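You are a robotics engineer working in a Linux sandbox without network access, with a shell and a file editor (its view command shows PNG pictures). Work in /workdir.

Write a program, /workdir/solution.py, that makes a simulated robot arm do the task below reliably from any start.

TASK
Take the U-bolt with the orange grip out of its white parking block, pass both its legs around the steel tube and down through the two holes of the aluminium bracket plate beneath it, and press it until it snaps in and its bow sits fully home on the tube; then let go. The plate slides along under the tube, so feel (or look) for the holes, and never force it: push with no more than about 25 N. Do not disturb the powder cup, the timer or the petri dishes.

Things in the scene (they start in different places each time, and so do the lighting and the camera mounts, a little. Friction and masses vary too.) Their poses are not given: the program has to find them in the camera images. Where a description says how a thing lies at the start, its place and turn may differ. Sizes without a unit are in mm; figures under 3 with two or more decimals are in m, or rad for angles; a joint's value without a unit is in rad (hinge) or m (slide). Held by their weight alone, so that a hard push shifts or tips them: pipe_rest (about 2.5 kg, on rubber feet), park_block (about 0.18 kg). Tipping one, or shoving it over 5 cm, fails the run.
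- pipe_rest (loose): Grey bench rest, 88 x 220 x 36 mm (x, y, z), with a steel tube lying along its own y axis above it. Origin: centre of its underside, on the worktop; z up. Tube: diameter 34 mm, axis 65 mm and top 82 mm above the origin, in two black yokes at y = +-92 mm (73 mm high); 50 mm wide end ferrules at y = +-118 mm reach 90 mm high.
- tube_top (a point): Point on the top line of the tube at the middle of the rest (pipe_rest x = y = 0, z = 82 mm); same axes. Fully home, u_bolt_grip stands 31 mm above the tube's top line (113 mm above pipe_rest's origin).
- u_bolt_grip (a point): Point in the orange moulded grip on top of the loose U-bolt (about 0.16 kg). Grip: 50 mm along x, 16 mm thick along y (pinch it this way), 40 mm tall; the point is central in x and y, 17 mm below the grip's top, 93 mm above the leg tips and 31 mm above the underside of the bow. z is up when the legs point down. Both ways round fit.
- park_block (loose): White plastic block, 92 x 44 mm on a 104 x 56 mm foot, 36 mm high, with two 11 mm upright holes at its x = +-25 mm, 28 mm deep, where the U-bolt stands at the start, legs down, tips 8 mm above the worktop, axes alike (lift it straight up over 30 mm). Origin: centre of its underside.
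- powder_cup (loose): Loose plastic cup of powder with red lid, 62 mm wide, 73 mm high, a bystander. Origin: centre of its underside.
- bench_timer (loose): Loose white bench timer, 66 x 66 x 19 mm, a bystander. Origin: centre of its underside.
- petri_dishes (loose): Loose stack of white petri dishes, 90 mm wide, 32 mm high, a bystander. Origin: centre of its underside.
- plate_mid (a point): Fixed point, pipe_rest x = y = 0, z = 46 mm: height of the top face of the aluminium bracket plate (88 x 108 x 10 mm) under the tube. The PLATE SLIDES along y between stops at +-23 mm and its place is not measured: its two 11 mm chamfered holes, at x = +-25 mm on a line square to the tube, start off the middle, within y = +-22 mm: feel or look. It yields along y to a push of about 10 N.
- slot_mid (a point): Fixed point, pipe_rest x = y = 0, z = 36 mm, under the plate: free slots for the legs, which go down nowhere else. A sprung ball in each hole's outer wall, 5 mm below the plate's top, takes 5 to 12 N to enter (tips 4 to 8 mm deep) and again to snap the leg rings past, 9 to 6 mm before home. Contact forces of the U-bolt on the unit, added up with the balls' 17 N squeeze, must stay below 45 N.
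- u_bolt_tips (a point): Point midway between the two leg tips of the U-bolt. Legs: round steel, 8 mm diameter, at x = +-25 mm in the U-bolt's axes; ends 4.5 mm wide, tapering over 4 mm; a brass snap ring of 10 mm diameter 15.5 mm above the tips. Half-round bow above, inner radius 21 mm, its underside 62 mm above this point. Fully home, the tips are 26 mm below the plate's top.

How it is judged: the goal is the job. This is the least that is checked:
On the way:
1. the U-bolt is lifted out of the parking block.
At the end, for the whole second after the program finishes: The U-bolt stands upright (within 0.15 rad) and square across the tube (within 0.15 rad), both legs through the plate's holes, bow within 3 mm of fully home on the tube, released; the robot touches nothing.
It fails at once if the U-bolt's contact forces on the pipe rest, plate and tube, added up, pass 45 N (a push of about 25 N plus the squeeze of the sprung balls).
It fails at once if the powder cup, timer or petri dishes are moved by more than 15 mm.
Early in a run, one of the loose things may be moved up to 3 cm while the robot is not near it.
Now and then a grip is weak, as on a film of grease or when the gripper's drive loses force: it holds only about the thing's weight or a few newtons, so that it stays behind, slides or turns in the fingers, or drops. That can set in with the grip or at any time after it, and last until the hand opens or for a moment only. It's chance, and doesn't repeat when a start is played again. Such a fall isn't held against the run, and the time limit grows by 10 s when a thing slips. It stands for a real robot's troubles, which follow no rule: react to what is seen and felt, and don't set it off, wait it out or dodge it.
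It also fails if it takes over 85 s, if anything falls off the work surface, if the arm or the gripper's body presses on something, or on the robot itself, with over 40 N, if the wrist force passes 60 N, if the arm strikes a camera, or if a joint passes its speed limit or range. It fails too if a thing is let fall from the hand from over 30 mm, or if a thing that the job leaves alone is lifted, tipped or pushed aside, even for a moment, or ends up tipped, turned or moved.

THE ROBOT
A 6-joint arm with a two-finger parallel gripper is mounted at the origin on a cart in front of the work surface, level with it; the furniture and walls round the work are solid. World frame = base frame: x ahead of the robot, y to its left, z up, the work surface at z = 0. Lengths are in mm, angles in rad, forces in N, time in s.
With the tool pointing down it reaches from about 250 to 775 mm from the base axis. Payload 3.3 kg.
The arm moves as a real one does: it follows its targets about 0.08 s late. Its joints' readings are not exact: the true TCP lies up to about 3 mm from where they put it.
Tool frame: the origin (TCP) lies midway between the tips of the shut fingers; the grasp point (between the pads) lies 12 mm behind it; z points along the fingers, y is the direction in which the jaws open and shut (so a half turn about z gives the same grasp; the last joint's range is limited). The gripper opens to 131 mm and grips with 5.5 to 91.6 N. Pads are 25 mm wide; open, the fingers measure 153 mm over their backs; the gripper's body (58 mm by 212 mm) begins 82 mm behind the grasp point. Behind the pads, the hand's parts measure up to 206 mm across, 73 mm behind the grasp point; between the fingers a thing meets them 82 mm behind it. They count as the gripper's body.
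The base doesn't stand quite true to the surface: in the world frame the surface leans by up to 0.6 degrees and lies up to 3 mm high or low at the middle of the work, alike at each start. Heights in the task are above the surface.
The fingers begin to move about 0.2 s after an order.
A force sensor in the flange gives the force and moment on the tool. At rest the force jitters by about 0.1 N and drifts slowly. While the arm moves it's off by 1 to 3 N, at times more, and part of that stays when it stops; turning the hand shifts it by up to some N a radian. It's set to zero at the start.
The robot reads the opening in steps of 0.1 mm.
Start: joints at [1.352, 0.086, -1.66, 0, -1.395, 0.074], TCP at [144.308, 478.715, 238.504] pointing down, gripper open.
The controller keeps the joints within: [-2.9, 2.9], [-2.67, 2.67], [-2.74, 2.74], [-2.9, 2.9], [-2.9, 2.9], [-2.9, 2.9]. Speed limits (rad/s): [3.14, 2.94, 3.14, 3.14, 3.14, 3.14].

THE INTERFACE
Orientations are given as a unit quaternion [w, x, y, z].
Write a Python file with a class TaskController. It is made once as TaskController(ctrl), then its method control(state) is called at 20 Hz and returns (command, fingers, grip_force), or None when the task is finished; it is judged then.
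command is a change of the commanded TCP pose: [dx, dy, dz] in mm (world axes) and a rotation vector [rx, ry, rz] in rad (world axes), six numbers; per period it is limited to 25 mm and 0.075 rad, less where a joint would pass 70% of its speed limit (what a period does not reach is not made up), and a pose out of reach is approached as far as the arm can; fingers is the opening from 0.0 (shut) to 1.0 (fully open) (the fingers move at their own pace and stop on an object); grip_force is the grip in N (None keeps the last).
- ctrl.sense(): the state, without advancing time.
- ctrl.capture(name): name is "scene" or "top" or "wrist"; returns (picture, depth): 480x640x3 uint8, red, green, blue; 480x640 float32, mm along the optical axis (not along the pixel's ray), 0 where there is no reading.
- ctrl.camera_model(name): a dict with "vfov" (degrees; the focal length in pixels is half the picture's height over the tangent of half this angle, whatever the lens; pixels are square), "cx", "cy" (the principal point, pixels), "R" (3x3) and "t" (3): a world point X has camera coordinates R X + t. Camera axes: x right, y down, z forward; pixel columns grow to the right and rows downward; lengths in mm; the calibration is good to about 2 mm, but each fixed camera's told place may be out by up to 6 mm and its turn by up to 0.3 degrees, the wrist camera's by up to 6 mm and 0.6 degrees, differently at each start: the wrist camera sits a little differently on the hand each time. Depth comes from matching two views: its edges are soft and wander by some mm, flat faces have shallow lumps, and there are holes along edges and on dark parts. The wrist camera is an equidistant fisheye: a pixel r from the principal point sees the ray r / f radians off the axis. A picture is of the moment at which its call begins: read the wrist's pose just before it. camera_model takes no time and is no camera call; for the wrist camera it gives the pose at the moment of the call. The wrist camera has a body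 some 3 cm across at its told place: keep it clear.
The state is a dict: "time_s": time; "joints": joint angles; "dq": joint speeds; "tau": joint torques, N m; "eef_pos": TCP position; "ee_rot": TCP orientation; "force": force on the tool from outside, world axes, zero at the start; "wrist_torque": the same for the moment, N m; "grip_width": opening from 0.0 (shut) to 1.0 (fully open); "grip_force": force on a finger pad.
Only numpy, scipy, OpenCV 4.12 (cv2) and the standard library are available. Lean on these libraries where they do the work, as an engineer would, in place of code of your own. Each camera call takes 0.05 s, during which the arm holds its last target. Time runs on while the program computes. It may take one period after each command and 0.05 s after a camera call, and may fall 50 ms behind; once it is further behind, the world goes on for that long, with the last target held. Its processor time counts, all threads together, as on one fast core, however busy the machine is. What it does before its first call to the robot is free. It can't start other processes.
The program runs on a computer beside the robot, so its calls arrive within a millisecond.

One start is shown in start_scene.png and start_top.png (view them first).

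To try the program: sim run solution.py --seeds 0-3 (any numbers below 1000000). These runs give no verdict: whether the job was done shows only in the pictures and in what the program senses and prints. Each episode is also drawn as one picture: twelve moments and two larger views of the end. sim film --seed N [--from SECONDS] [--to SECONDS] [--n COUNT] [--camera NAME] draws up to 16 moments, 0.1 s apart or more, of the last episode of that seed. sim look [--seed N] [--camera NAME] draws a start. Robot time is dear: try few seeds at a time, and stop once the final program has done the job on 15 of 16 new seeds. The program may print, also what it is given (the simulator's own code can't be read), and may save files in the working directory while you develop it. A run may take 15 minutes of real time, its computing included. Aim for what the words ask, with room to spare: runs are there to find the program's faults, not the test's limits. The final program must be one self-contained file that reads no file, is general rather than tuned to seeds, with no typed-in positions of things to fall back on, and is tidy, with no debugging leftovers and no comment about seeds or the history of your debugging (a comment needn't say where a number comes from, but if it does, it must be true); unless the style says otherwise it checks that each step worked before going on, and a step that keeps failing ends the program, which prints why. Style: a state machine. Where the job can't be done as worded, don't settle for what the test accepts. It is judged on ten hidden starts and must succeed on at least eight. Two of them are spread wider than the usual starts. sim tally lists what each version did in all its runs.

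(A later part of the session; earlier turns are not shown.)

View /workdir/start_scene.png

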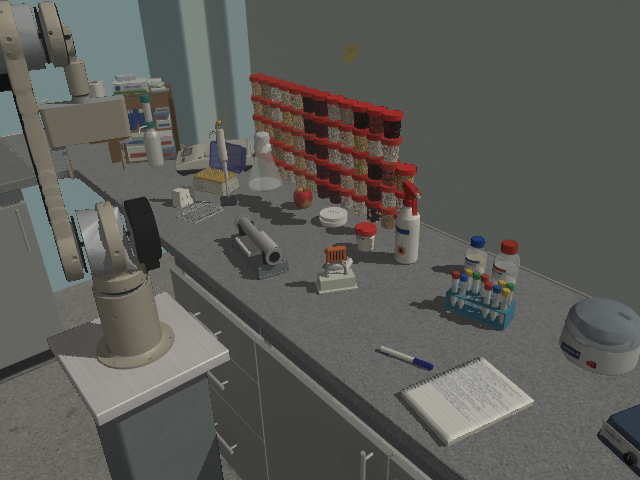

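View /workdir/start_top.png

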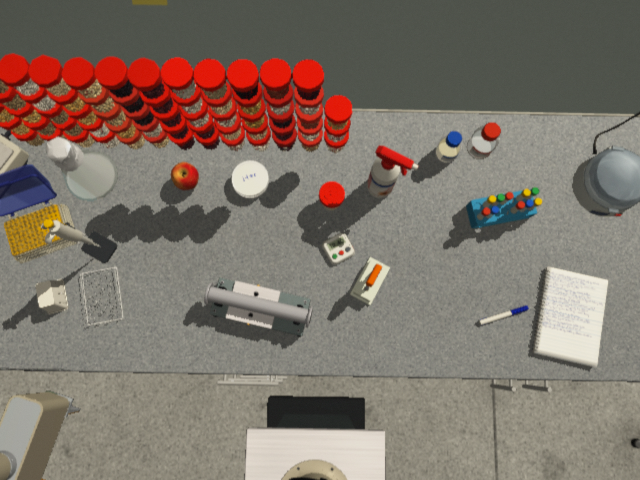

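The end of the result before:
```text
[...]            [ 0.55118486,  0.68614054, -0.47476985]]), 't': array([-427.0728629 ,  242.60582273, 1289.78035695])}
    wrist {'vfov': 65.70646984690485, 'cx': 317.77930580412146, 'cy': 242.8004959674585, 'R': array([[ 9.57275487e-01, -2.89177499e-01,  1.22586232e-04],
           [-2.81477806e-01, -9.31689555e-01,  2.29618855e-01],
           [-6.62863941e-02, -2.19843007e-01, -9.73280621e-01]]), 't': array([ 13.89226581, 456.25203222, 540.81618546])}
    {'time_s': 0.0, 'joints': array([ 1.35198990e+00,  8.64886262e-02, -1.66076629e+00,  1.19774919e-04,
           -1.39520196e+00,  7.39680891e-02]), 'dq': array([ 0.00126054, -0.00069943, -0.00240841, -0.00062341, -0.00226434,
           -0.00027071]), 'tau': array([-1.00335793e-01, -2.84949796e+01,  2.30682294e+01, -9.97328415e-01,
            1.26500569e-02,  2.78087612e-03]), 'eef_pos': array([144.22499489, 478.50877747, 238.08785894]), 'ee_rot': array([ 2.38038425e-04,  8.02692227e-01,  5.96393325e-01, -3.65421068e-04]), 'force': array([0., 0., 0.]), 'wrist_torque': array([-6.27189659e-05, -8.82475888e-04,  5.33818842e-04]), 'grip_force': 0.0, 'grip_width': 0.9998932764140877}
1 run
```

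```bash
cd /workdir; python3 -c "
import cv2,numpy as np
im=[cv2.imread(f'pics/look_{i}.png') for i in range(1,7)]
print(im[0].shape)
cv2.imwrite('dev/m.png',np.vstack([np.hstack(im[i:i+2]) for i in (0,2,4)]))"
```

View /workdir/dev/m.png

View /workdir/pics/look_7.png

```text
(480, 640, 3)
```

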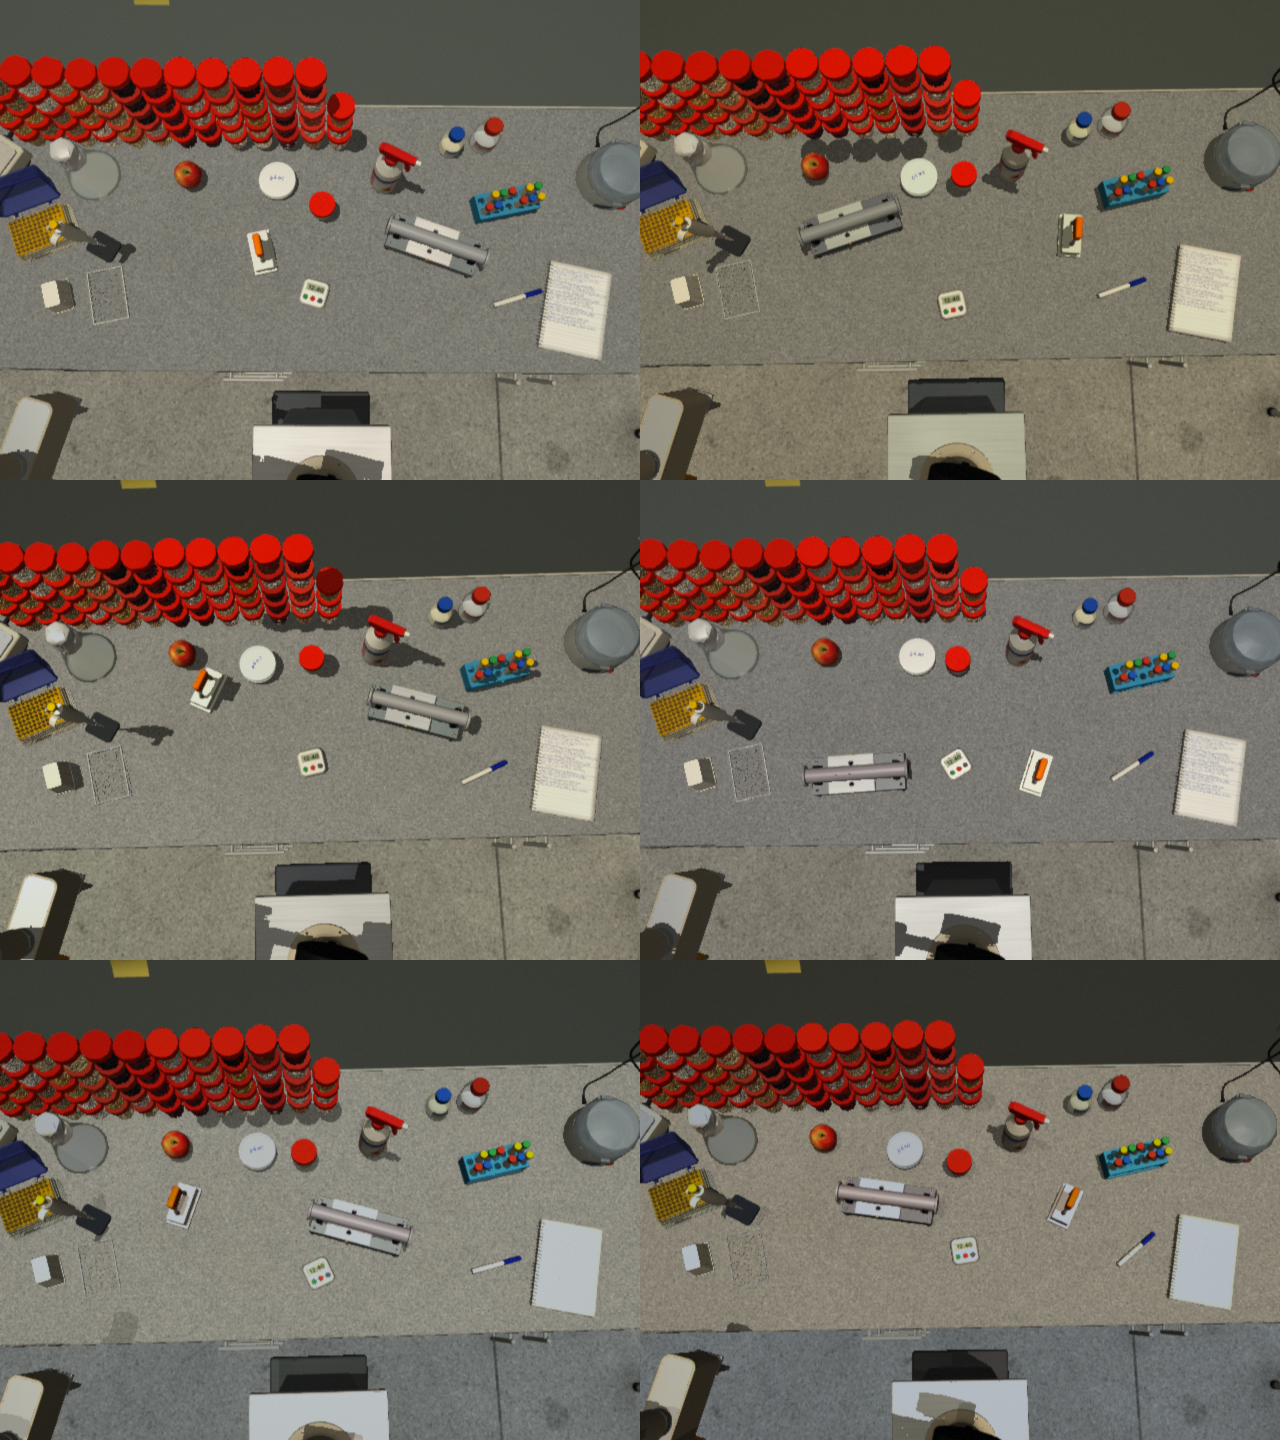

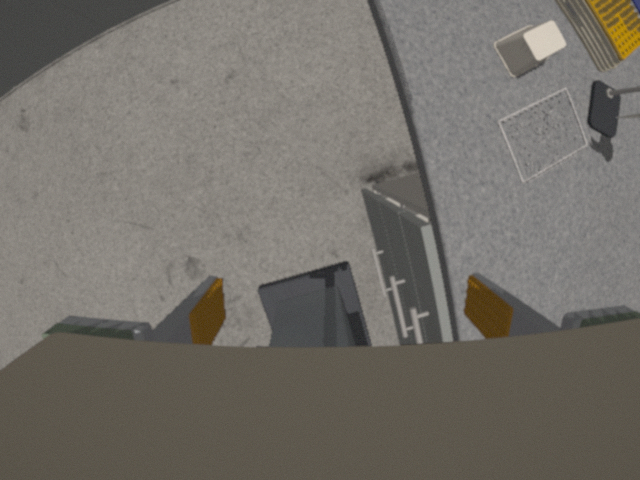

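```bash
cd /workdir; cat > dev/v.py <<'E'
import pickle,numpy as np,cv2
from scipy.spatial.transform import Rotation as Ro
np.set_printoptions(precision=3,suppress=True)
d=pickle.load(open('dev/p_0.pkl','rb'))
st=d['st'];q=st['ee_rot'];Rt=Ro.from_quat(q[[1,2,3,0]]).as_matrix();print(Rt)
m=d['wrist'][0];c=-m['R'].T@m['t'];print(c,Rt.T@(c-st['eef_pos']));print(Rt.T@m['R'].T)
out=[]
for n in('top','scene','wrist'):
    m,im,de=d[n];f=240/np.tan(np.radians(m['vfov']/2));print(n,f,-m['R'].T@m['t'])
    v,u=np.mgrid[:480,:640];x=(u-m['cx'])/f;y=(v-m['cy'])/f
    if n=='wrist':
        r=np.hypot(x,y);k=np.tan(r)/r;x*=k;y*=k
    P=(np.dstack([x*de,y*de,de])-m['t'])@m['R']
    z=P[...,2]
    if n=='wrist': z=de/3
    vis=cv2.applyColorMap(np.clip((z+10)*255/150,0,255).astype('u1'),cv2.COLORMAP_TURBO);vis[de==0]=0
    out.append(np.hstack([im[...,::-1],vis]))
    if n=='top':
        for p in [(258,245),(436,243),(390,175),(400,155),(340,105),(188,174),(60,225),(507,203),(322,204)]: print(p,P[p[1],p[0]])
cv2.imwrite('dev/m.png',np.vstack(out))
E
python3 dev/v.py
```

View /workdir/dev/m.png

```text
[[ 0.289  0.957 -0.   ]
 [ 0.957 -0.289 -0.001]
 [-0.001 -0.    -1.   ]]
[150.975 547.997 421.6  ] [  68.32   -13.604 -183.571]
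[[-0.001 -0.973 -0.229]
 [ 1.    -0.001  0.   ]
 [-0.    -0.229  0.973]]
top 573.7410884771205 [ 334.676    9.899 1379.688]
(258, 245) [557.437 146.237 108.842]
(436, 243) [ 569.57  -261.594   74.062]
(390, 175) [ 714.211 -150.442  133.95 ]
(400, 155) [ 731.534 -161.148  221.11 ]
(340, 105) [846.038 -35.171 214.116]
(188, 174) [739.697 323.892  52.541]
(60, 225) [569.748 524.114 261.554]
(507, 203) [ 677.032 -446.79    28.017]
(322, 204) [662.858   2.331  68.357]
scene 558.6097842045884 [ -303.842 -1073.72    812.149]
wrist 371.64829954431775 [150.975 547.997 421.6  ]
```

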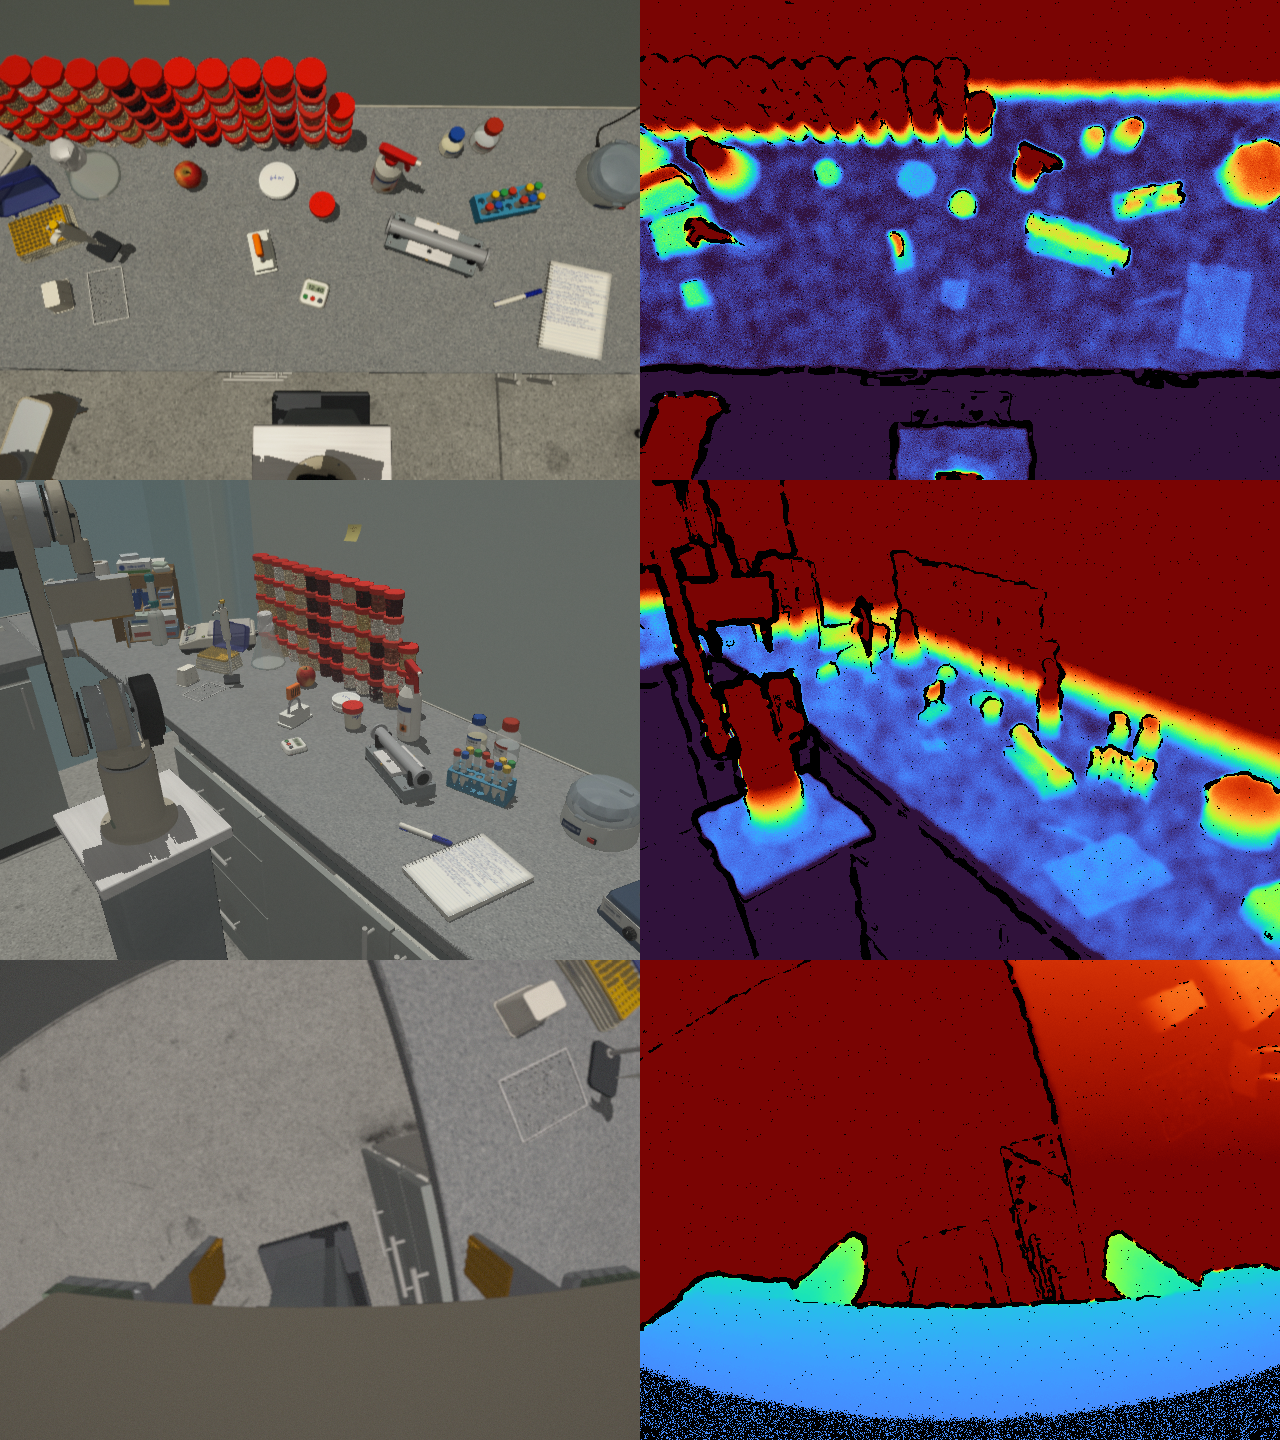

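```bash
cd /workdir; cat > dev/base.py <<'E'
import numpy as np, cv2, pickle
from scipy.spatial.transform import Rotation as Ro
np.set_printoptions(precision=2,suppress=True,linewidth=160)
def cloud(n,m,de):
    f=240/np.tan(np.radians(m['vfov']/2))
    v,u=np.mgrid[:480,:640];x=(u-m['cx'])/f;y=(v-m['cy'])/f
    if n=='wrist':
        r=np.hypot(x,y)+1e-9;k=np.tan(r)/r;x*=k;y*=k
    return (np.dstack([x*de,y*de,de])-m['t'])@m['R']
def coarse(m,im,de):
    P=cloud('top',m,de);ok=(de>0)&(P[...,0]>300)&(np.hypot(P[...,0],P[...,1])<820)
    z0=np.median(P[ok&(abs(P[...,2])<20)][:,2]);P[...,2]-=z0
    h=cv2.cvtColor(im,cv2.COLOR_RGB2HSV)
    o=(h[...,0]>=6)&(h[...,0]<=17)&(h[...,1]>160)&(h[...,2]>70)&ok&(P[...,2]>85)&(P[...,2]<135)
    n,l,s,_=cv2.connectedComponentsWithStats(o.astype('u1'));k=1+np.argmax(s[1:,4]);p=P[l==k]
    g=p.mean(0);a=np.linalg.svd(p[:,:2]-g[:2])[2][0];a*=np.sign(a[0])
    c=5;H=np.zeros((160,360),'f4');p=P[ok]
    np.maximum.at(H,(((p[:,0]-150)/c).astype(int),((p[:,1]+900)/c).astype(int)),np.clip(p[:,2],0,120))
    best=(1e18,)
    X,Y=np.mgrid[-32:33,-32:33]*c
    for t in np.radians(np.arange(-90,90,4)):
        x=abs(X*np.cos(t)+Y*np.sin(t));y=abs(-X*np.sin(t)+Y*np.cos(t))
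        T=np.where((x<18)&(y<125),80,np.where((x<44)&(y<110),42,0)).astype('f4');M=((x<60)&(y<145)).astype('f4')
        r=cv2.matchTemplate(H,T,cv2.TM_SQDIFF,mask=M)/M.sum();i=np.unravel_index(r.argmin(),r.shape)
        if r[i]<best[0]:best=(r[i],np.array([150+(i[0]+32.5)*c,-900+(i[1]+32.5)*c]),t)
    print('z0',z0,'grip',g,np.arctan2(a[1],a[0]),s[1:,4],'rest',best[0]**.5,best[1:])
    return g,np.arctan2(a[1],a[0]),best[1],best[2]
def down(y): return Ro.from_euler('z',y)*Ro.from_euler('x',np.pi)
def rot(st): return Ro.from_quat(st['ee_rot'][[1,2,3,0]])
class Base:
    def __init__(s,c): s.c=c;s.g=s.run();s.f=1.;s.F=40;s.D={};s.log=[]
    def control(s,st):
        s.st=st;s.log.append(st)
        try: return next(s.g),s.f,s.F
        except StopIteration:
            s.D['log']=s.log;pickle.dump(s.D,open(s.out,'wb'));return None
    def wait(s,n):
        for i in range(n): yield np.zeros(6)
    def move(s,p,R,v=250):
        d=np.r_[p-s.st['eef_pos'],(R*rot(s.st).inv()).as_rotvec()]
        n=int(max(np.linalg.norm(d[:3])/v,np.linalg.norm(d[3:])/.8)*20)+6
        u=np.linspace(0,1,n+1)
        for k in np.diff((1-np.cos(np.pi*u))/2): yield d*k
        yield from s.wait(8)
        print('err',s.st['eef_pos']-p,np.degrees((R*rot(s.st).inv()).as_rotvec()),s.st['force'],s.st['time_s'])
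    def snap(s,k,n='wrist'):
        st=s.c.sense();m=s.c.camera_model(n);s.D[k]=(st,m)+tuple(s.c.capture(n));return s.D[k][1:]
E
cat dev/base.py > dev/probe2.py; cat >> dev/probe2.py <<'E'
class TaskController(Base):
    def run(s):
        import os
        s.out='/workdir/dev/q_%d.pkl'%len([f for f in os.listdir('/workdir/dev') if f.startswith('q_')])
        g,gy,r,ry=coarse(*s.snap('top','top'))
        cam=lambda p,y,z: np.r_[p[:2]-down(y).apply([68,-13.6,0])[:2],z]
        yield from s.move(np.array([350,250,260.]),down(.6))
        yield from s.move(cam(r,ry,130),down(ry)); s.snap('r1')
        yield from s.move(np.r_[r,130],down(ry)); s.snap('r2')
        yield from s.move(np.r_[r,200],down(ry))
        yield from s.move(np.r_[g[:2],200],down(gy))
        s.f=.45
        yield from s.move(np.r_[g[:2],150],down(gy+1.57)); s.snap('g1')
        yield from s.move(np.r_[g[:2],150],down(gy)); s.snap('g2')
        yield from s.move(np.r_[g[:2],150],down(gy-1.57)); s.snap('g3')
        yield from s.move(cam(g,gy,150),down(gy)); s.snap('g4')
        yield from s.move(np.r_[g[:2],150],down(gy))
        yield from s.move(np.r_[g[:2],89],down(gy)); s.snap('g5')
        s.f=0
        for i in range(25):
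            yield np.zeros(6); print(s.st['grip_width']*131,s.st['grip_force'],s.st['force'])
        s.snap('h1')
        yield from s.move(s.st['eef_pos']+[0,0,100],down(gy),100); s.snap('h2')
        yield from s.move(cam(r,ry,195),down(ry)); s.snap('h3')
        yield from s.move(np.r_[r,195],down(ry)); s.snap('h4')
        yield from s.move(np.r_[r,172],down(ry)); s.snap('h5');s.snap('s5','scene')
E
sim run dev/probe2.py --seeds 0-0
cat > dev/mont.py <<'E'
import pickle,sys,cv2,numpy as np
D=pickle.load(open(sys.argv[1],'rb'));ims=[]
for k in sys.argv[2:]:
    i=D[k][2][...,::-1].copy();cv2.putText(i,k,(10,460),0,1,(255,255,255),2);ims.append(i)
while len(ims)%3: ims.append(ims[0]*0)
cv2.imwrite('dev/m.png',np.vstack([np.hstack(ims[i:i+3]) for i in range(0,len(ims),3)]))
E
python3 dev/mont.py dev/q_0.pkl r1 r2 g1 g2 g4 g5 h1 h2 h3 h4 h5 s5
```

View /workdir/dev/m.png

```text
seed 0: ran (30.49 s, 0.14 s of it while the program computed)
  peaks (forces smoothed over 0.04 s; joint_speed as a share of its limit): {'wrist_N': 3.18, 'joint_speed': 0.35}
  printed:
    z0 -2.9224428142744094 grip [563.62 148.84 104.08] 0.32182906661846866 [118] rest 15.394354 (array([ 577.5, -262.5]), np.float64(-0.3141592653589793))
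    err [ 0.17 -0.16  0.37] [-0.05  0.04  0.07] [ 2.77 -1.32 -0.55] 2.0917
    err [-0.42  0.59 -0.16] [-0.02 -0.04 -0.06] [ 3.61 -5.19  0.06] 4.9417
    err [ 1.06 -0.98  0.07] [0.06 0.09 0.03] [ 3.87 -5.68 -0.26] 5.9417
    err [-0.7   0.68  1.28] [ 0.03  0.02 -0.05] [ 3.52 -5.22 -0.45] 6.9417
    err [-0.07  0.19 -0.86] [ 0.04 -0.06 -0.05] [ 2.99 -2.9   0.03] 9.2417
    err [-0.03  0.22 -0.13] [ 0.03 -0.04  0.03] [-2.32 -0.46 -0.09] 11.8917
    err [-0.02 -0.35 -0.57] [ 0.03 -0.04  0.01] [ 3.24 -2.47 -0.13] 14.5917
    err [ 0.01 -0.42 -0.58] [ 0.03 -0.04  0.07] [ 1.15 -9.39  0.18] 17.2917
    err [0.11 0.39 1.19] [-0.04  0.   -0.07] [ 3.72 -2.2   0.19] 19.9917
    err [-0.13 -0.27 -1.03] [-0.04 -0.05  0.06] [ 3.12 -2.78 -0.08] 20.9917
    err [-0.33  0.35  0.56] [ 0.01 -0.02 -0.03] [ 3.29 -2.44 -0.26] 21.8917
    59.012913553895416 0.0 [ 3.49 -2.56  0.03]
    59.012913553895416 0.0 [ 3.33 -2.43  0.03]
    59.012913553895416 0.0 [ 3.36 -2.38  0.12]
    59.012913553895416 0.0 [ 3.53 -2.36  0.15]
    53.85400213447172 0.0 [ 3.47 -2.28 -0.  ]
    44.5427961579509 0.0 [ 3.3  -2.3  -0.05]
    33.59583778014942 0.0 [ 3.34 -2.55 -0.17]
    22.27139807897545 0.0 [ 3.58 -2.55 -0.05]
    15.980042689434365 39.27579581737518 [ 4.56 -2.14  0.96]
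    15.980042689434365 39.27866578102112 [ 3.59 -2.3   0.93]
    15.980042689434365 39.27837252616882 [ 3.3  -2.26  0.86]
    15.980042689434365 39.278631806373596 [ 3.45 -2.56  0.9 ]
    15.980042689434365 39.2789089679718 [ 3.41 -2.28  1.21]
    15.980042689434365 39.27868723869324 [ 3.27 -2.32  0.95]
    15.980042689434365 39.278608560562134 [ 3.25 -2.3   0.92]
    15.980042689434365 39.27870154380798 [ 3.33 -2.43  1.1 ]
    15.980042689434365 39.278746247291565 [ 3.28 -2.26  0.87]
    15.980042689434365 39.27868366241455 [ 3.4  -2.36  0.94]
    15.980042689434365 39.2787104845047 [ 3.43 -2.23  1.12]
    15.980042689434365 39.27875339984894 [ 3.39 -2.22  1.03]
    15.980042689434365 39.27870512008667 [ 3.35 -2.14  0.93]
    15.980042689434365 39.27864611148834 [ 3.53 -2.16  0.97]
    15.980042689434365 39.278844594955444 [ 3.45 -2.31  0.9 ]
    15.980042689434365 39.278833866119385 [ 3.32 -2.12  0.78]
    15.980042689434365 39.27866578102112 [ 3.34 -2.42  1.2 ]
    err [0.33 0.12 0.43] [ 0.02  0.06 -0.03] [ 3.28 -2.15 -2.47] 24.9417
    err [-0.31 -0.22  0.12] [-0.04  0.04  0.06] [ 3.98 -5.15 -2.27] 27.2917
    err [ 0.76 -0.05 -0.23] [-0.05  0.01  0.  ] [ 3.34 -5.33 -2.02] 28.2917
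    err [-1.53  0.64 -0.63] [ 0.01 -0.14 -0.03] [ 3.46 -5.46 -2.  ] 29.0917
seed 0 drawn, picture: /workdir/pics/film_2_0.png
1 run
```

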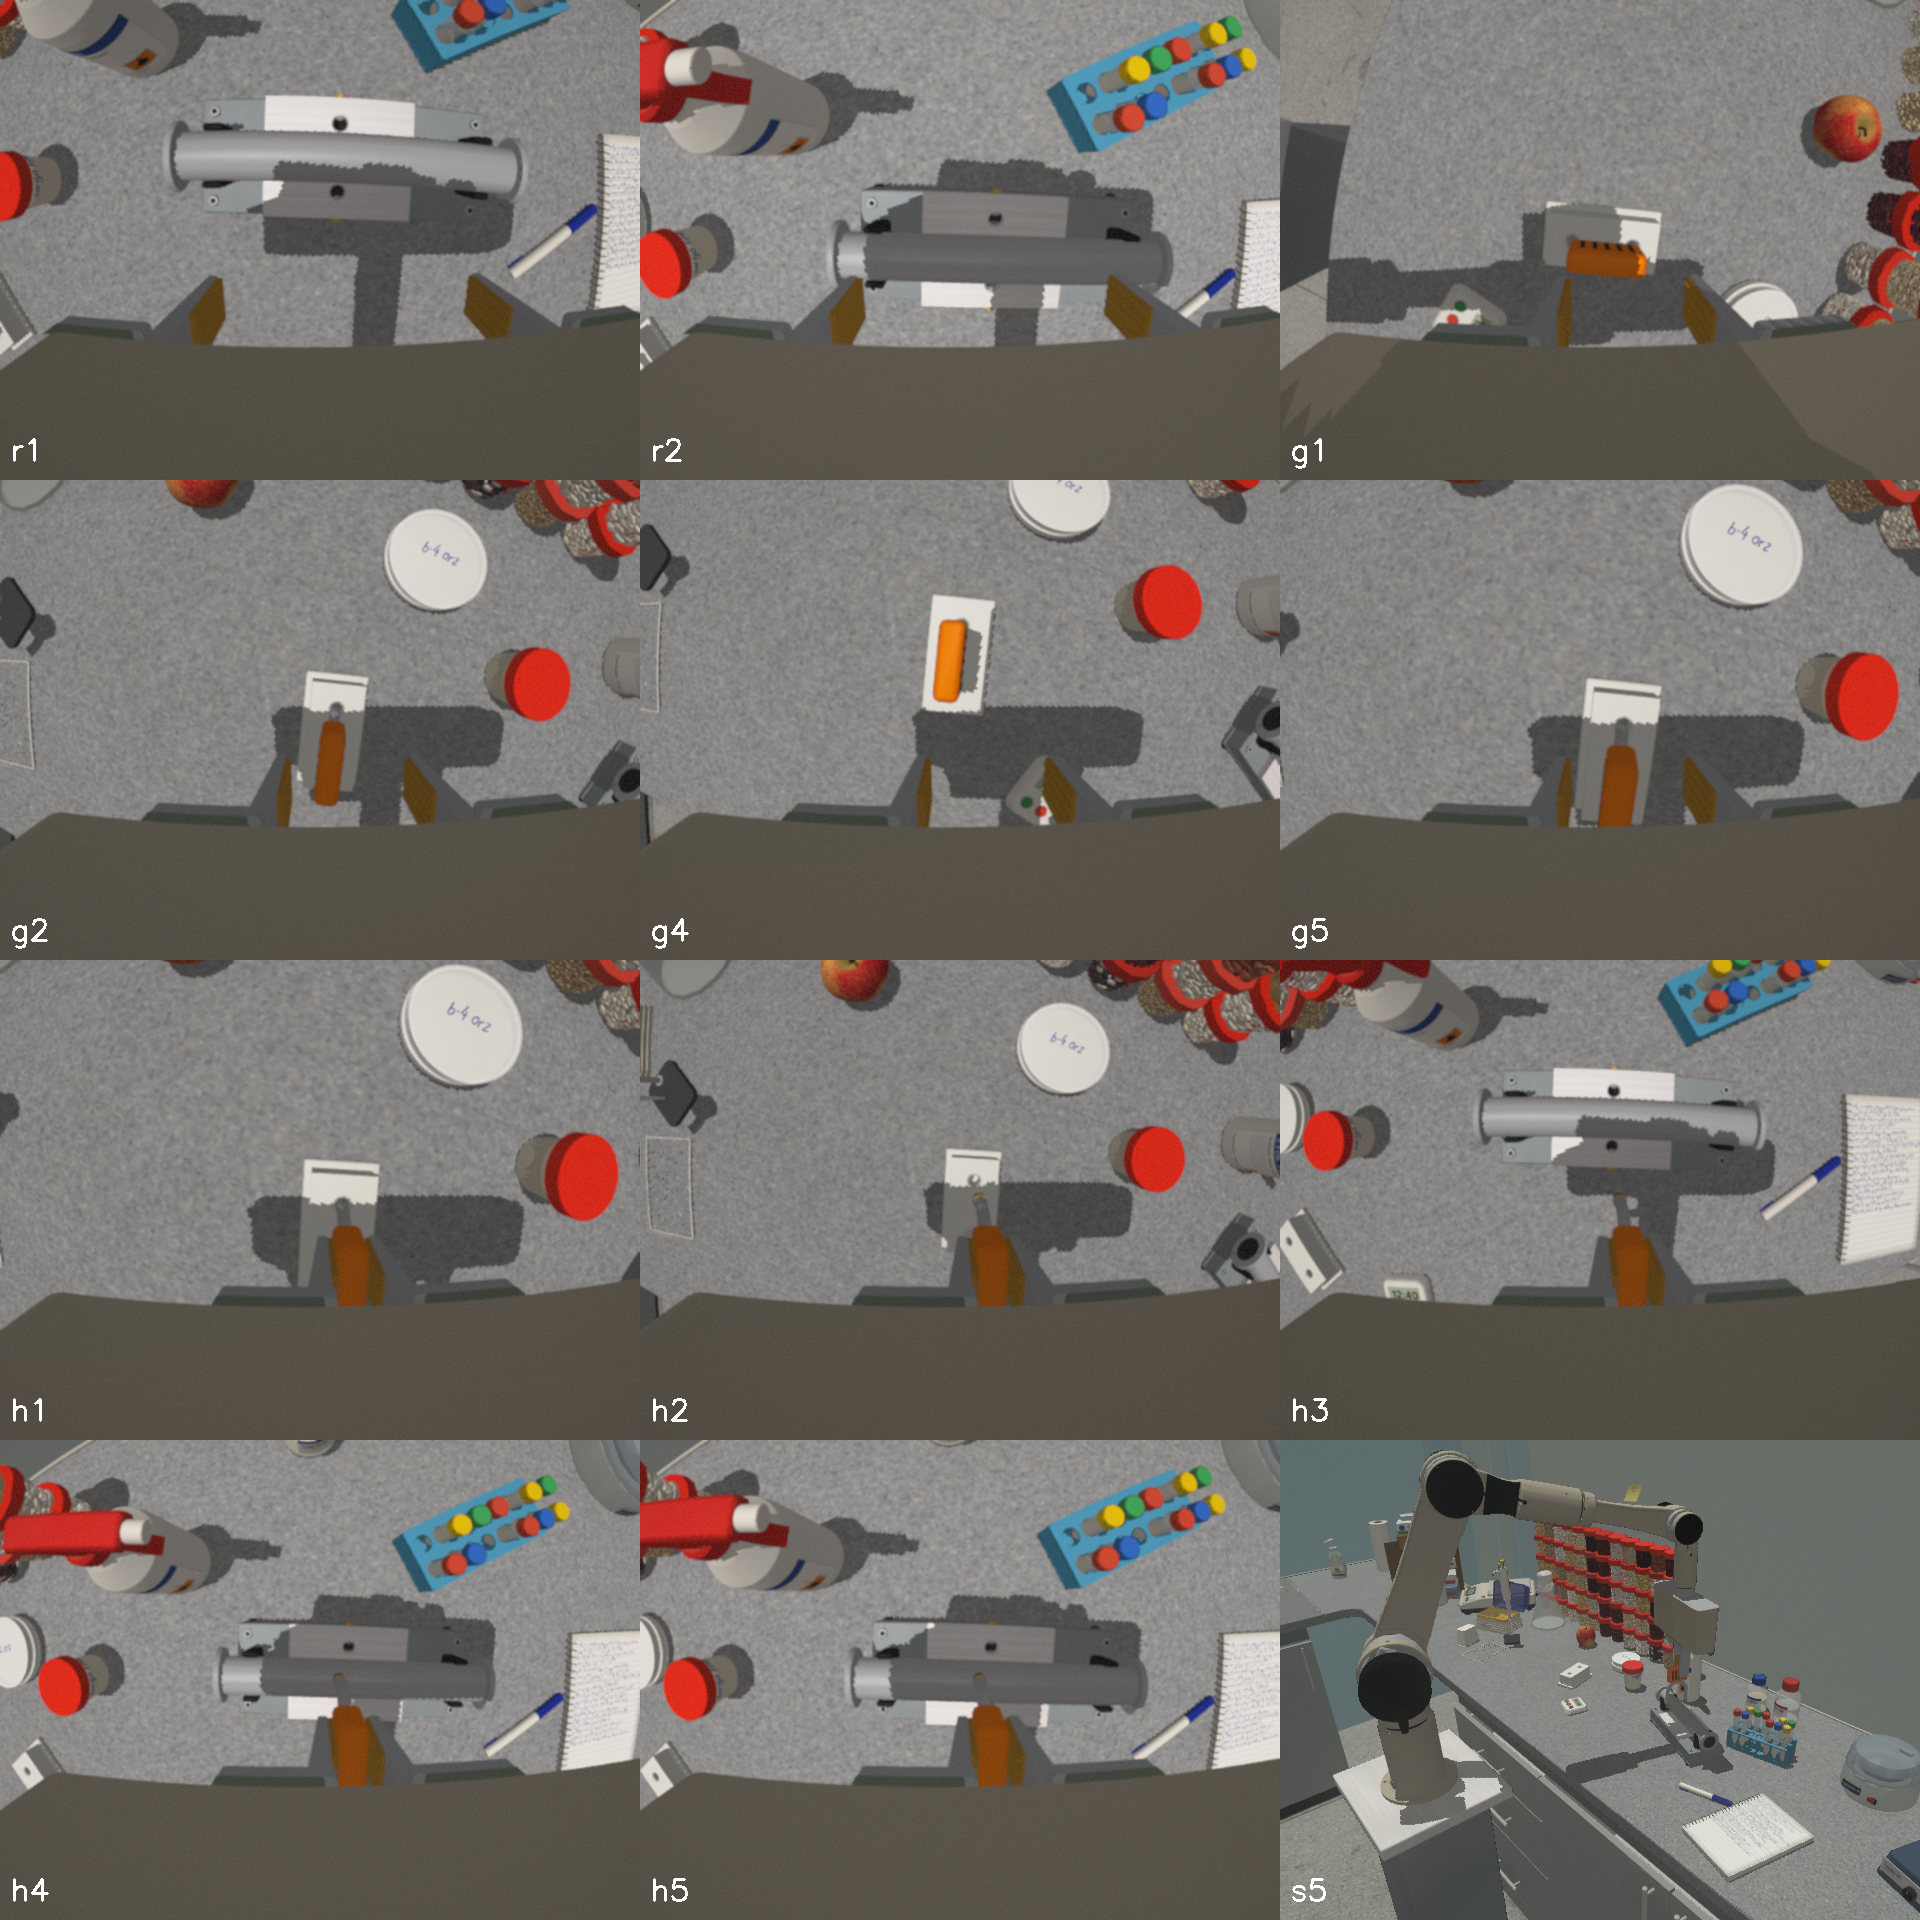

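```bash
cd /workdir; cat > dev/v.py <<'E'
from base import *
D=pickle.load(open('dev/q_0.pkl','rb'));out=[]
for k,(u,v) in dict(r1=(340,160),g2=(335,270),g4=(315,180),h2=(345,275),h5=(345,260)).items():
    st,m,im,de=D[k];P=cloud('wrist',m,de);z=P[...,2]
    s=np.s_[v-80:v+80,u-80:u+80];top=np.percentile(z[s][de[s]>0],90)
    vis=cv2.applyColorMap(np.clip((z-top+110)*255/130,0,255).astype('u1'),cv2.COLORMAP_TURBO);vis[de==0]=0
    out.append(cv2.resize(np.vstack([(255*(im[s][...,::-1]/255)**.7).astype('u1'),vis[s]]),None,fx=2.5,fy=2.5,interpolation=cv2.INTER_CUBIC))
cv2.imwrite('dev/m.png',np.hstack(out))
for k in 'r1 r2 g1 g2 g3 g4 g5 h1 h2 h3 h5'.split():
    st,m,im,de=D[k];P=cloud('wrist',m,de);h=cv2.cvtColor(im,cv2.COLOR_RGB2HSV)
    p=P[(de>0)&(abs(P[...,2])<12)]
    for i in range(3):
        A=np.c_[p[:,:2]-st['eef_pos'][:2],np.ones(len(p))];c=np.linalg.lstsq(A,p[:,2])[0];r=A@c-p[:,2];p=p[abs(r)<2.5*r.std()]
    o=(h[...,0]>=8)&(h[...,0]<=16)&(h[...,1]>190)&(h[...,2]>60)
    n,l,s,_=cv2.connectedComponentsWithStats(o.astype('u1'));kk=1+np.argmax(s[1:,4]);g=P[(l==kk)&(de>0)]
    print(k,st['eef_pos'],'plane',c*[57.3,57.3,1],round(r.std(),2),'grip',len(g),np.percentile(g[:,2],[10,50,90]),g[:,:2].mean(0))
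st,m,im,de=D['h2'];h=cv2.cvtColor(im,cv2.COLOR_RGB2HSV)
for c in range(3):print(h[305,330:385,c])
for c in range(3):print(h[230:275,340,c])
st,m,im,de=D['r1'];print(cloud('wrist',m,de)[90:225:3,370,2])
E
PYTHONPATH=dev python3 dev/v.py
```

View /workdir/dev/m.png

```text
Traceback (most recent call last):
  File "/workdir/dev/v.py", line 1, in <module>
    from base import *
  File "/workdir/dev/base.py", line 1, in <module>
    import numpy as np, cv2, pickle
ModuleNotFoundError: No module named 'cv2'
```

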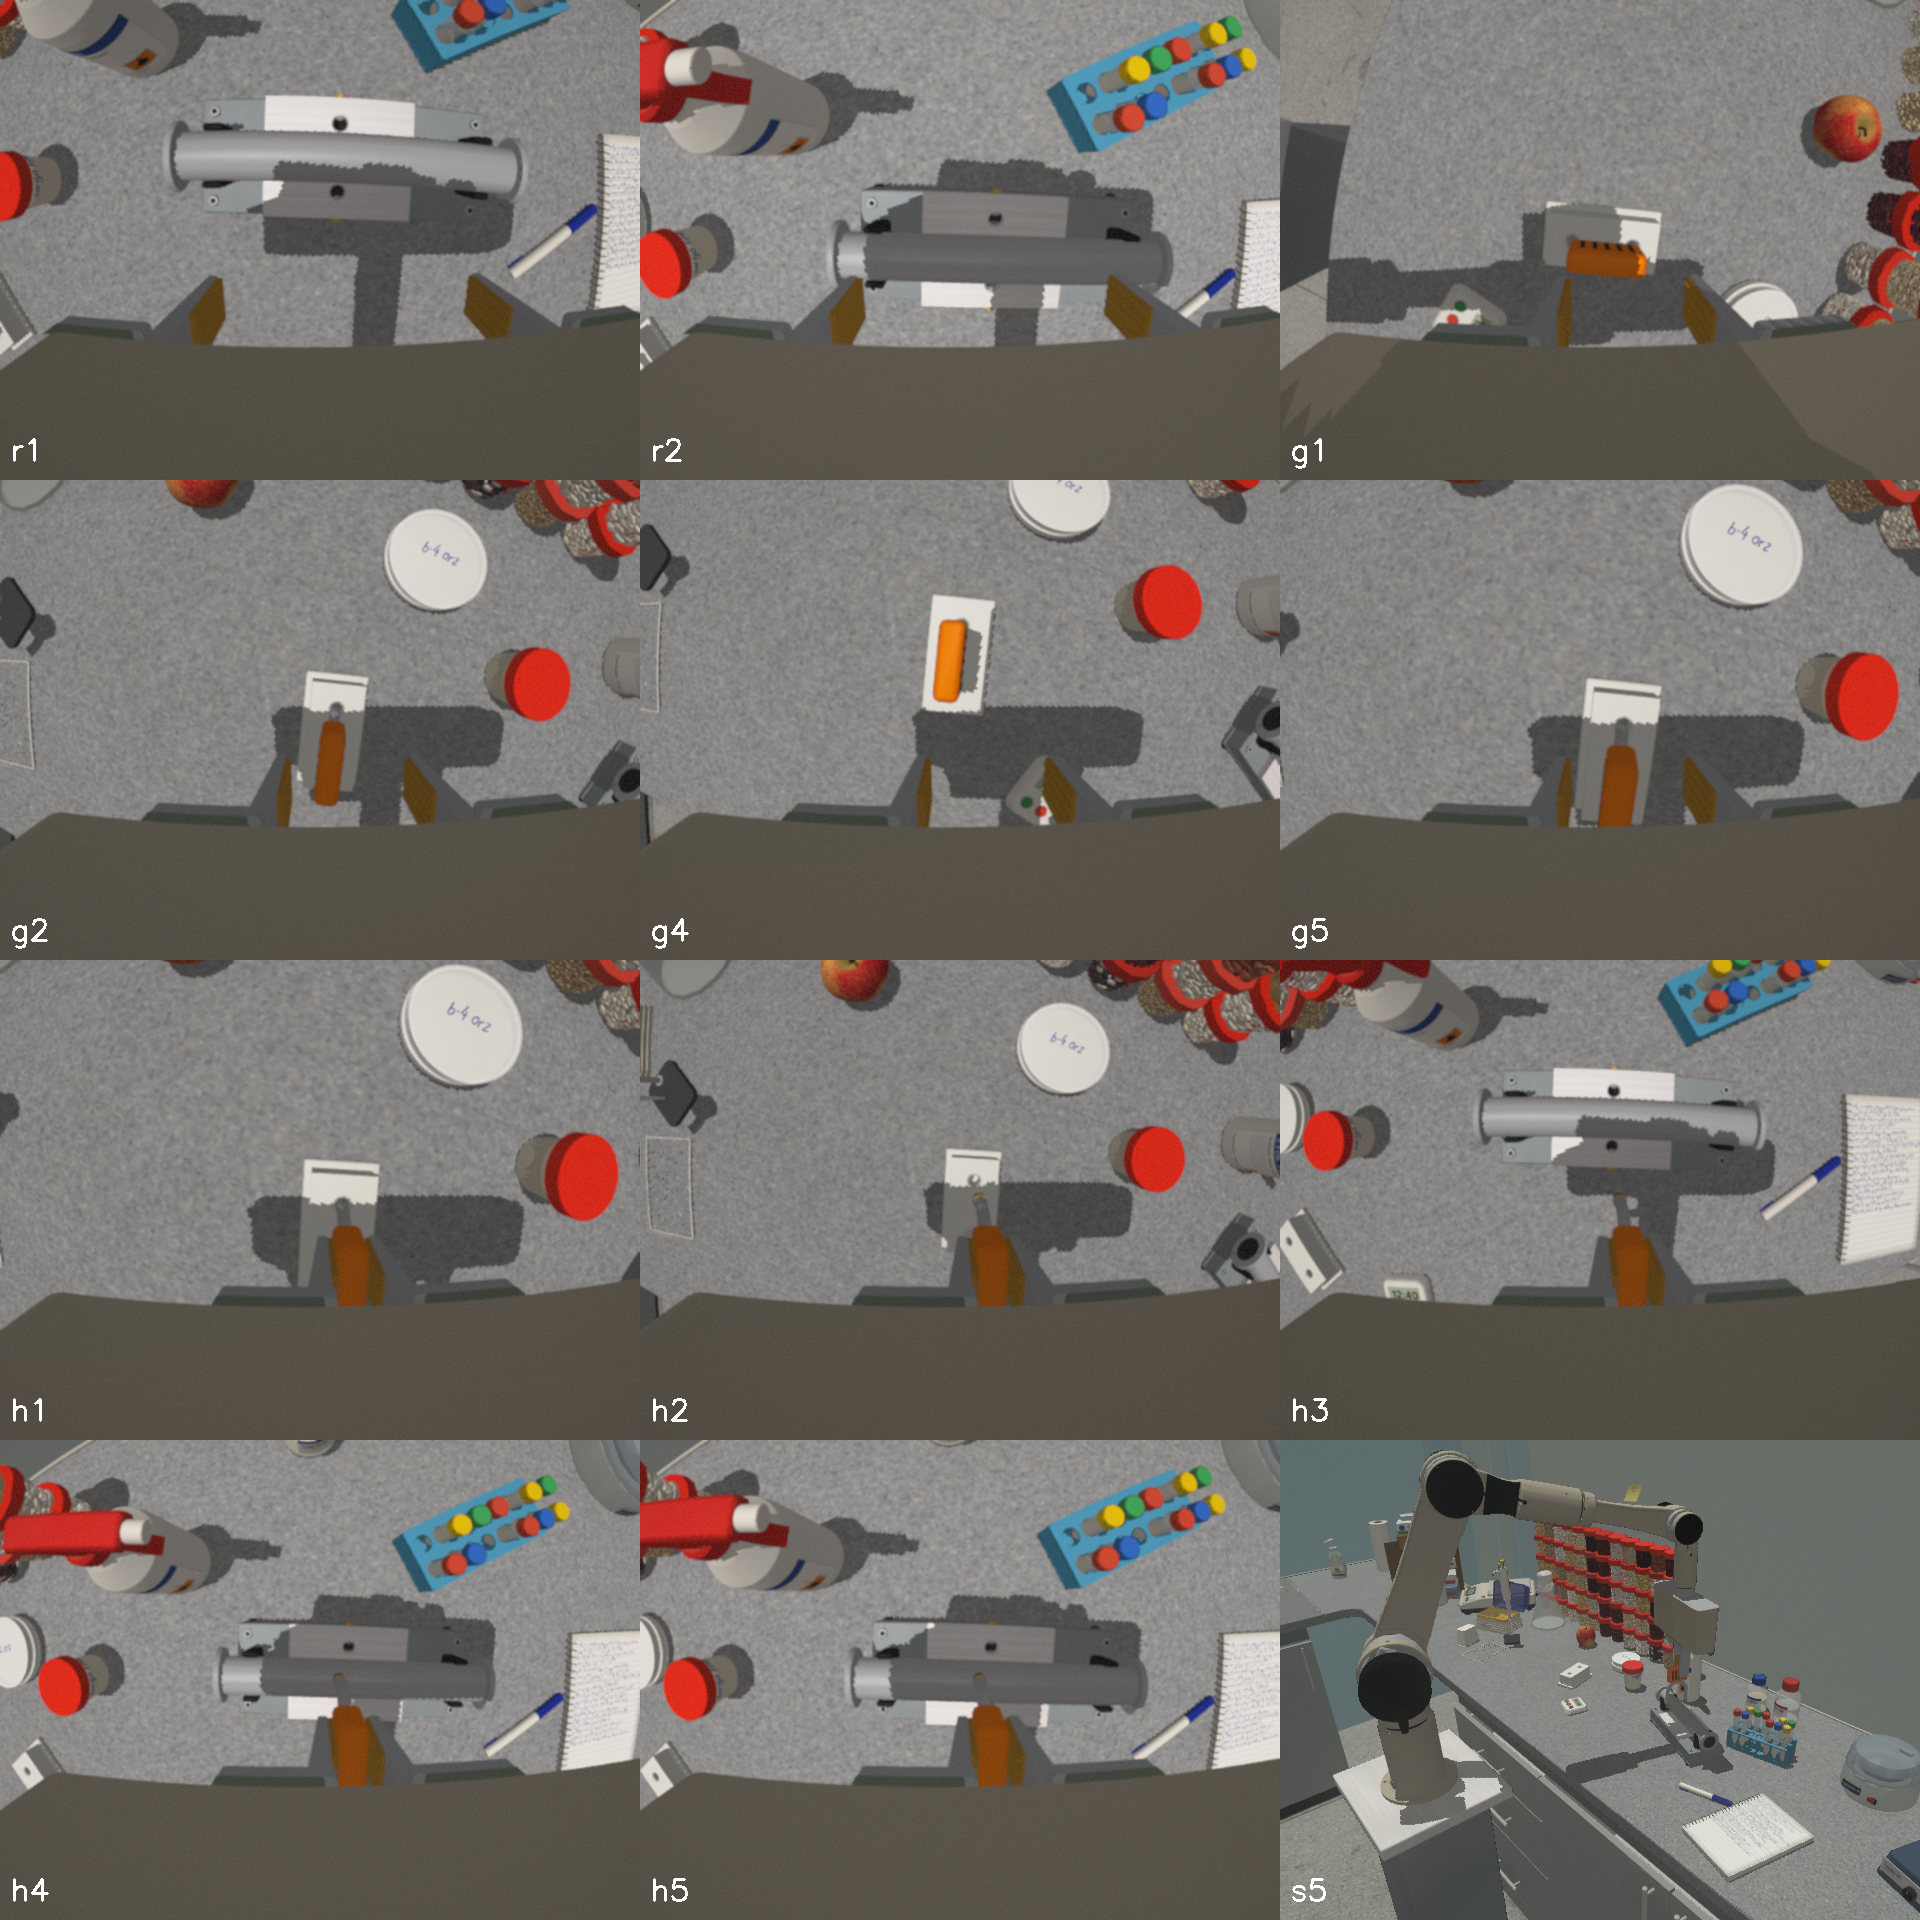

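```bash
cd /workdir; python3 dev/v.py
```

View /workdir/dev/m.png

```text
r1 [ 508.2  -253.83  129.84] plane [-0.23  0.66  2.83] 0.78 grip 144 [41.11 49.71 56.59] [ 696.85 -158.47]
r2 [ 578.56 -263.48  130.07] plane [-0.25  0.68  2.71] 0.78 grip 37 [44.02 49.85 54.42] [ 699.09 -163.53]
g1 [563.59 149.06 149.87] plane [-0.85 -0.13  2.23] 0.77 grip 2154 [103.63 118.12 119.51] [553.43 152.21]
g2 [563.61 148.5  149.43] plane [-0.71  0.54  2.19] 0.77 grip 1787 [110.33 118.51 119.59] [553.85 151.82]
g3 [563.63 148.42 149.42] plane [-0.03  0.38  2.19] 0.77 grip 2357 [ 97.67 117.65 119.3 ] [551.69 152.22]
g4 [503.53 114.82 151.19] plane [-0.7   0.54  2.33] 0.77 grip 1941 [112.85 118.31 119.5 ] [549.56 149.73]
g5 [563.3  149.2   89.56] plane [-0.7   0.52  1.75] 0.71 grip 2387 [102.54 117.74 119.16] [562.67 153.32]
h1 [563.52 149.07  89.6 ] plane [-0.69  0.52  1.75] 0.71 grip 2297 [102.19 117.99 119.55] [565.74 147.91]
h2 [563.85 149.19 190.02] plane [-0.71  0.55  2.5 ] 0.82 grip 2299 [201.71 218.41 219.91] [566.01 147.98]
h3 [ 508.32 -254.65  195.12] plane [-0.23  0.67  3.31] 0.86 grip 2317 [206.86 223.54 225.  ] [ 509.11 -256.95]
h5 [ 575.97 -261.86  171.37] plane [-0.25  0.68  3.02] 0.83 grip 2293 [183.96 199.81 201.27] [ 576.97 -264.13]
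[ 13  18  19  17  19  20  15  14  13  13  13  13  14  14  13  14  13  14  14  12  13  15  14  13  14  13  13  13  14  14  13  13  13  14  13  13  12  14  15
  17  17  19  19  18  18  19  18  20  19  18  16  18  11 150  60]
[ 68 144 182 180 210 208 177 213 210 225 236 230 234 234 230 236 221 234 236 211 204 236 226 220 236 210 236 234 236 236 220 236 236 228 205 223 210 221 235
 206 176 174 172 183 186 184 197 224 161 177 150  78  26   6   3]
[ 79  83  84  82  80  86  95 102 114 119 123 123 122 121 124 122 126 119 124 123 125 122 123 123 122 125 122 119 123 123 125 123 121 124 123 120 119 114 103
  93  87  85  89  88  85  83  84  82  84  82  78  82  77  79  81]
[ 24  40  18  16  18  19  20  14 168 150 120 150 120  60 160 143 140  10 150 150 120 165  75 162   0  90  20  30  75 138 160  60 150  18   9   8  11  15  14
  13  13  12  13  12  13]
[ 11  14  13  41 100 133 100  50  15   3   3   9   3   6   8  10   8   8   3   8   5   6   6  16   6   6   9   6   6  15   9   3   9  14  56 118 199 232 223
 225 225 227 234 203 234]
[112 109 100  93 112 127 120  96  83  84  88  86  90  90  98 103 100 101  93  92  93  84  84  80  82  82  82  82  85  84  85  84  85  88  91  99 109 112 113
 111 110 109 110 112 107]
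[  1.5    1.53   2.46 313.37  46.33  48.    47.59  47.58  47.36  48.39  47.71  48.85  47.99 313.37  55.87  73.47  76.99  80.14  80.77  81.21  83.09  83.06
  83.    83.38  83.92  82.94  82.43  82.17  80.52  78.83  75.96  57.8   47.6   48.77  48.08  47.72  48.    49.4   47.77  48.8   47.45  48.13  48.52  43.19
   7.3 ]
```

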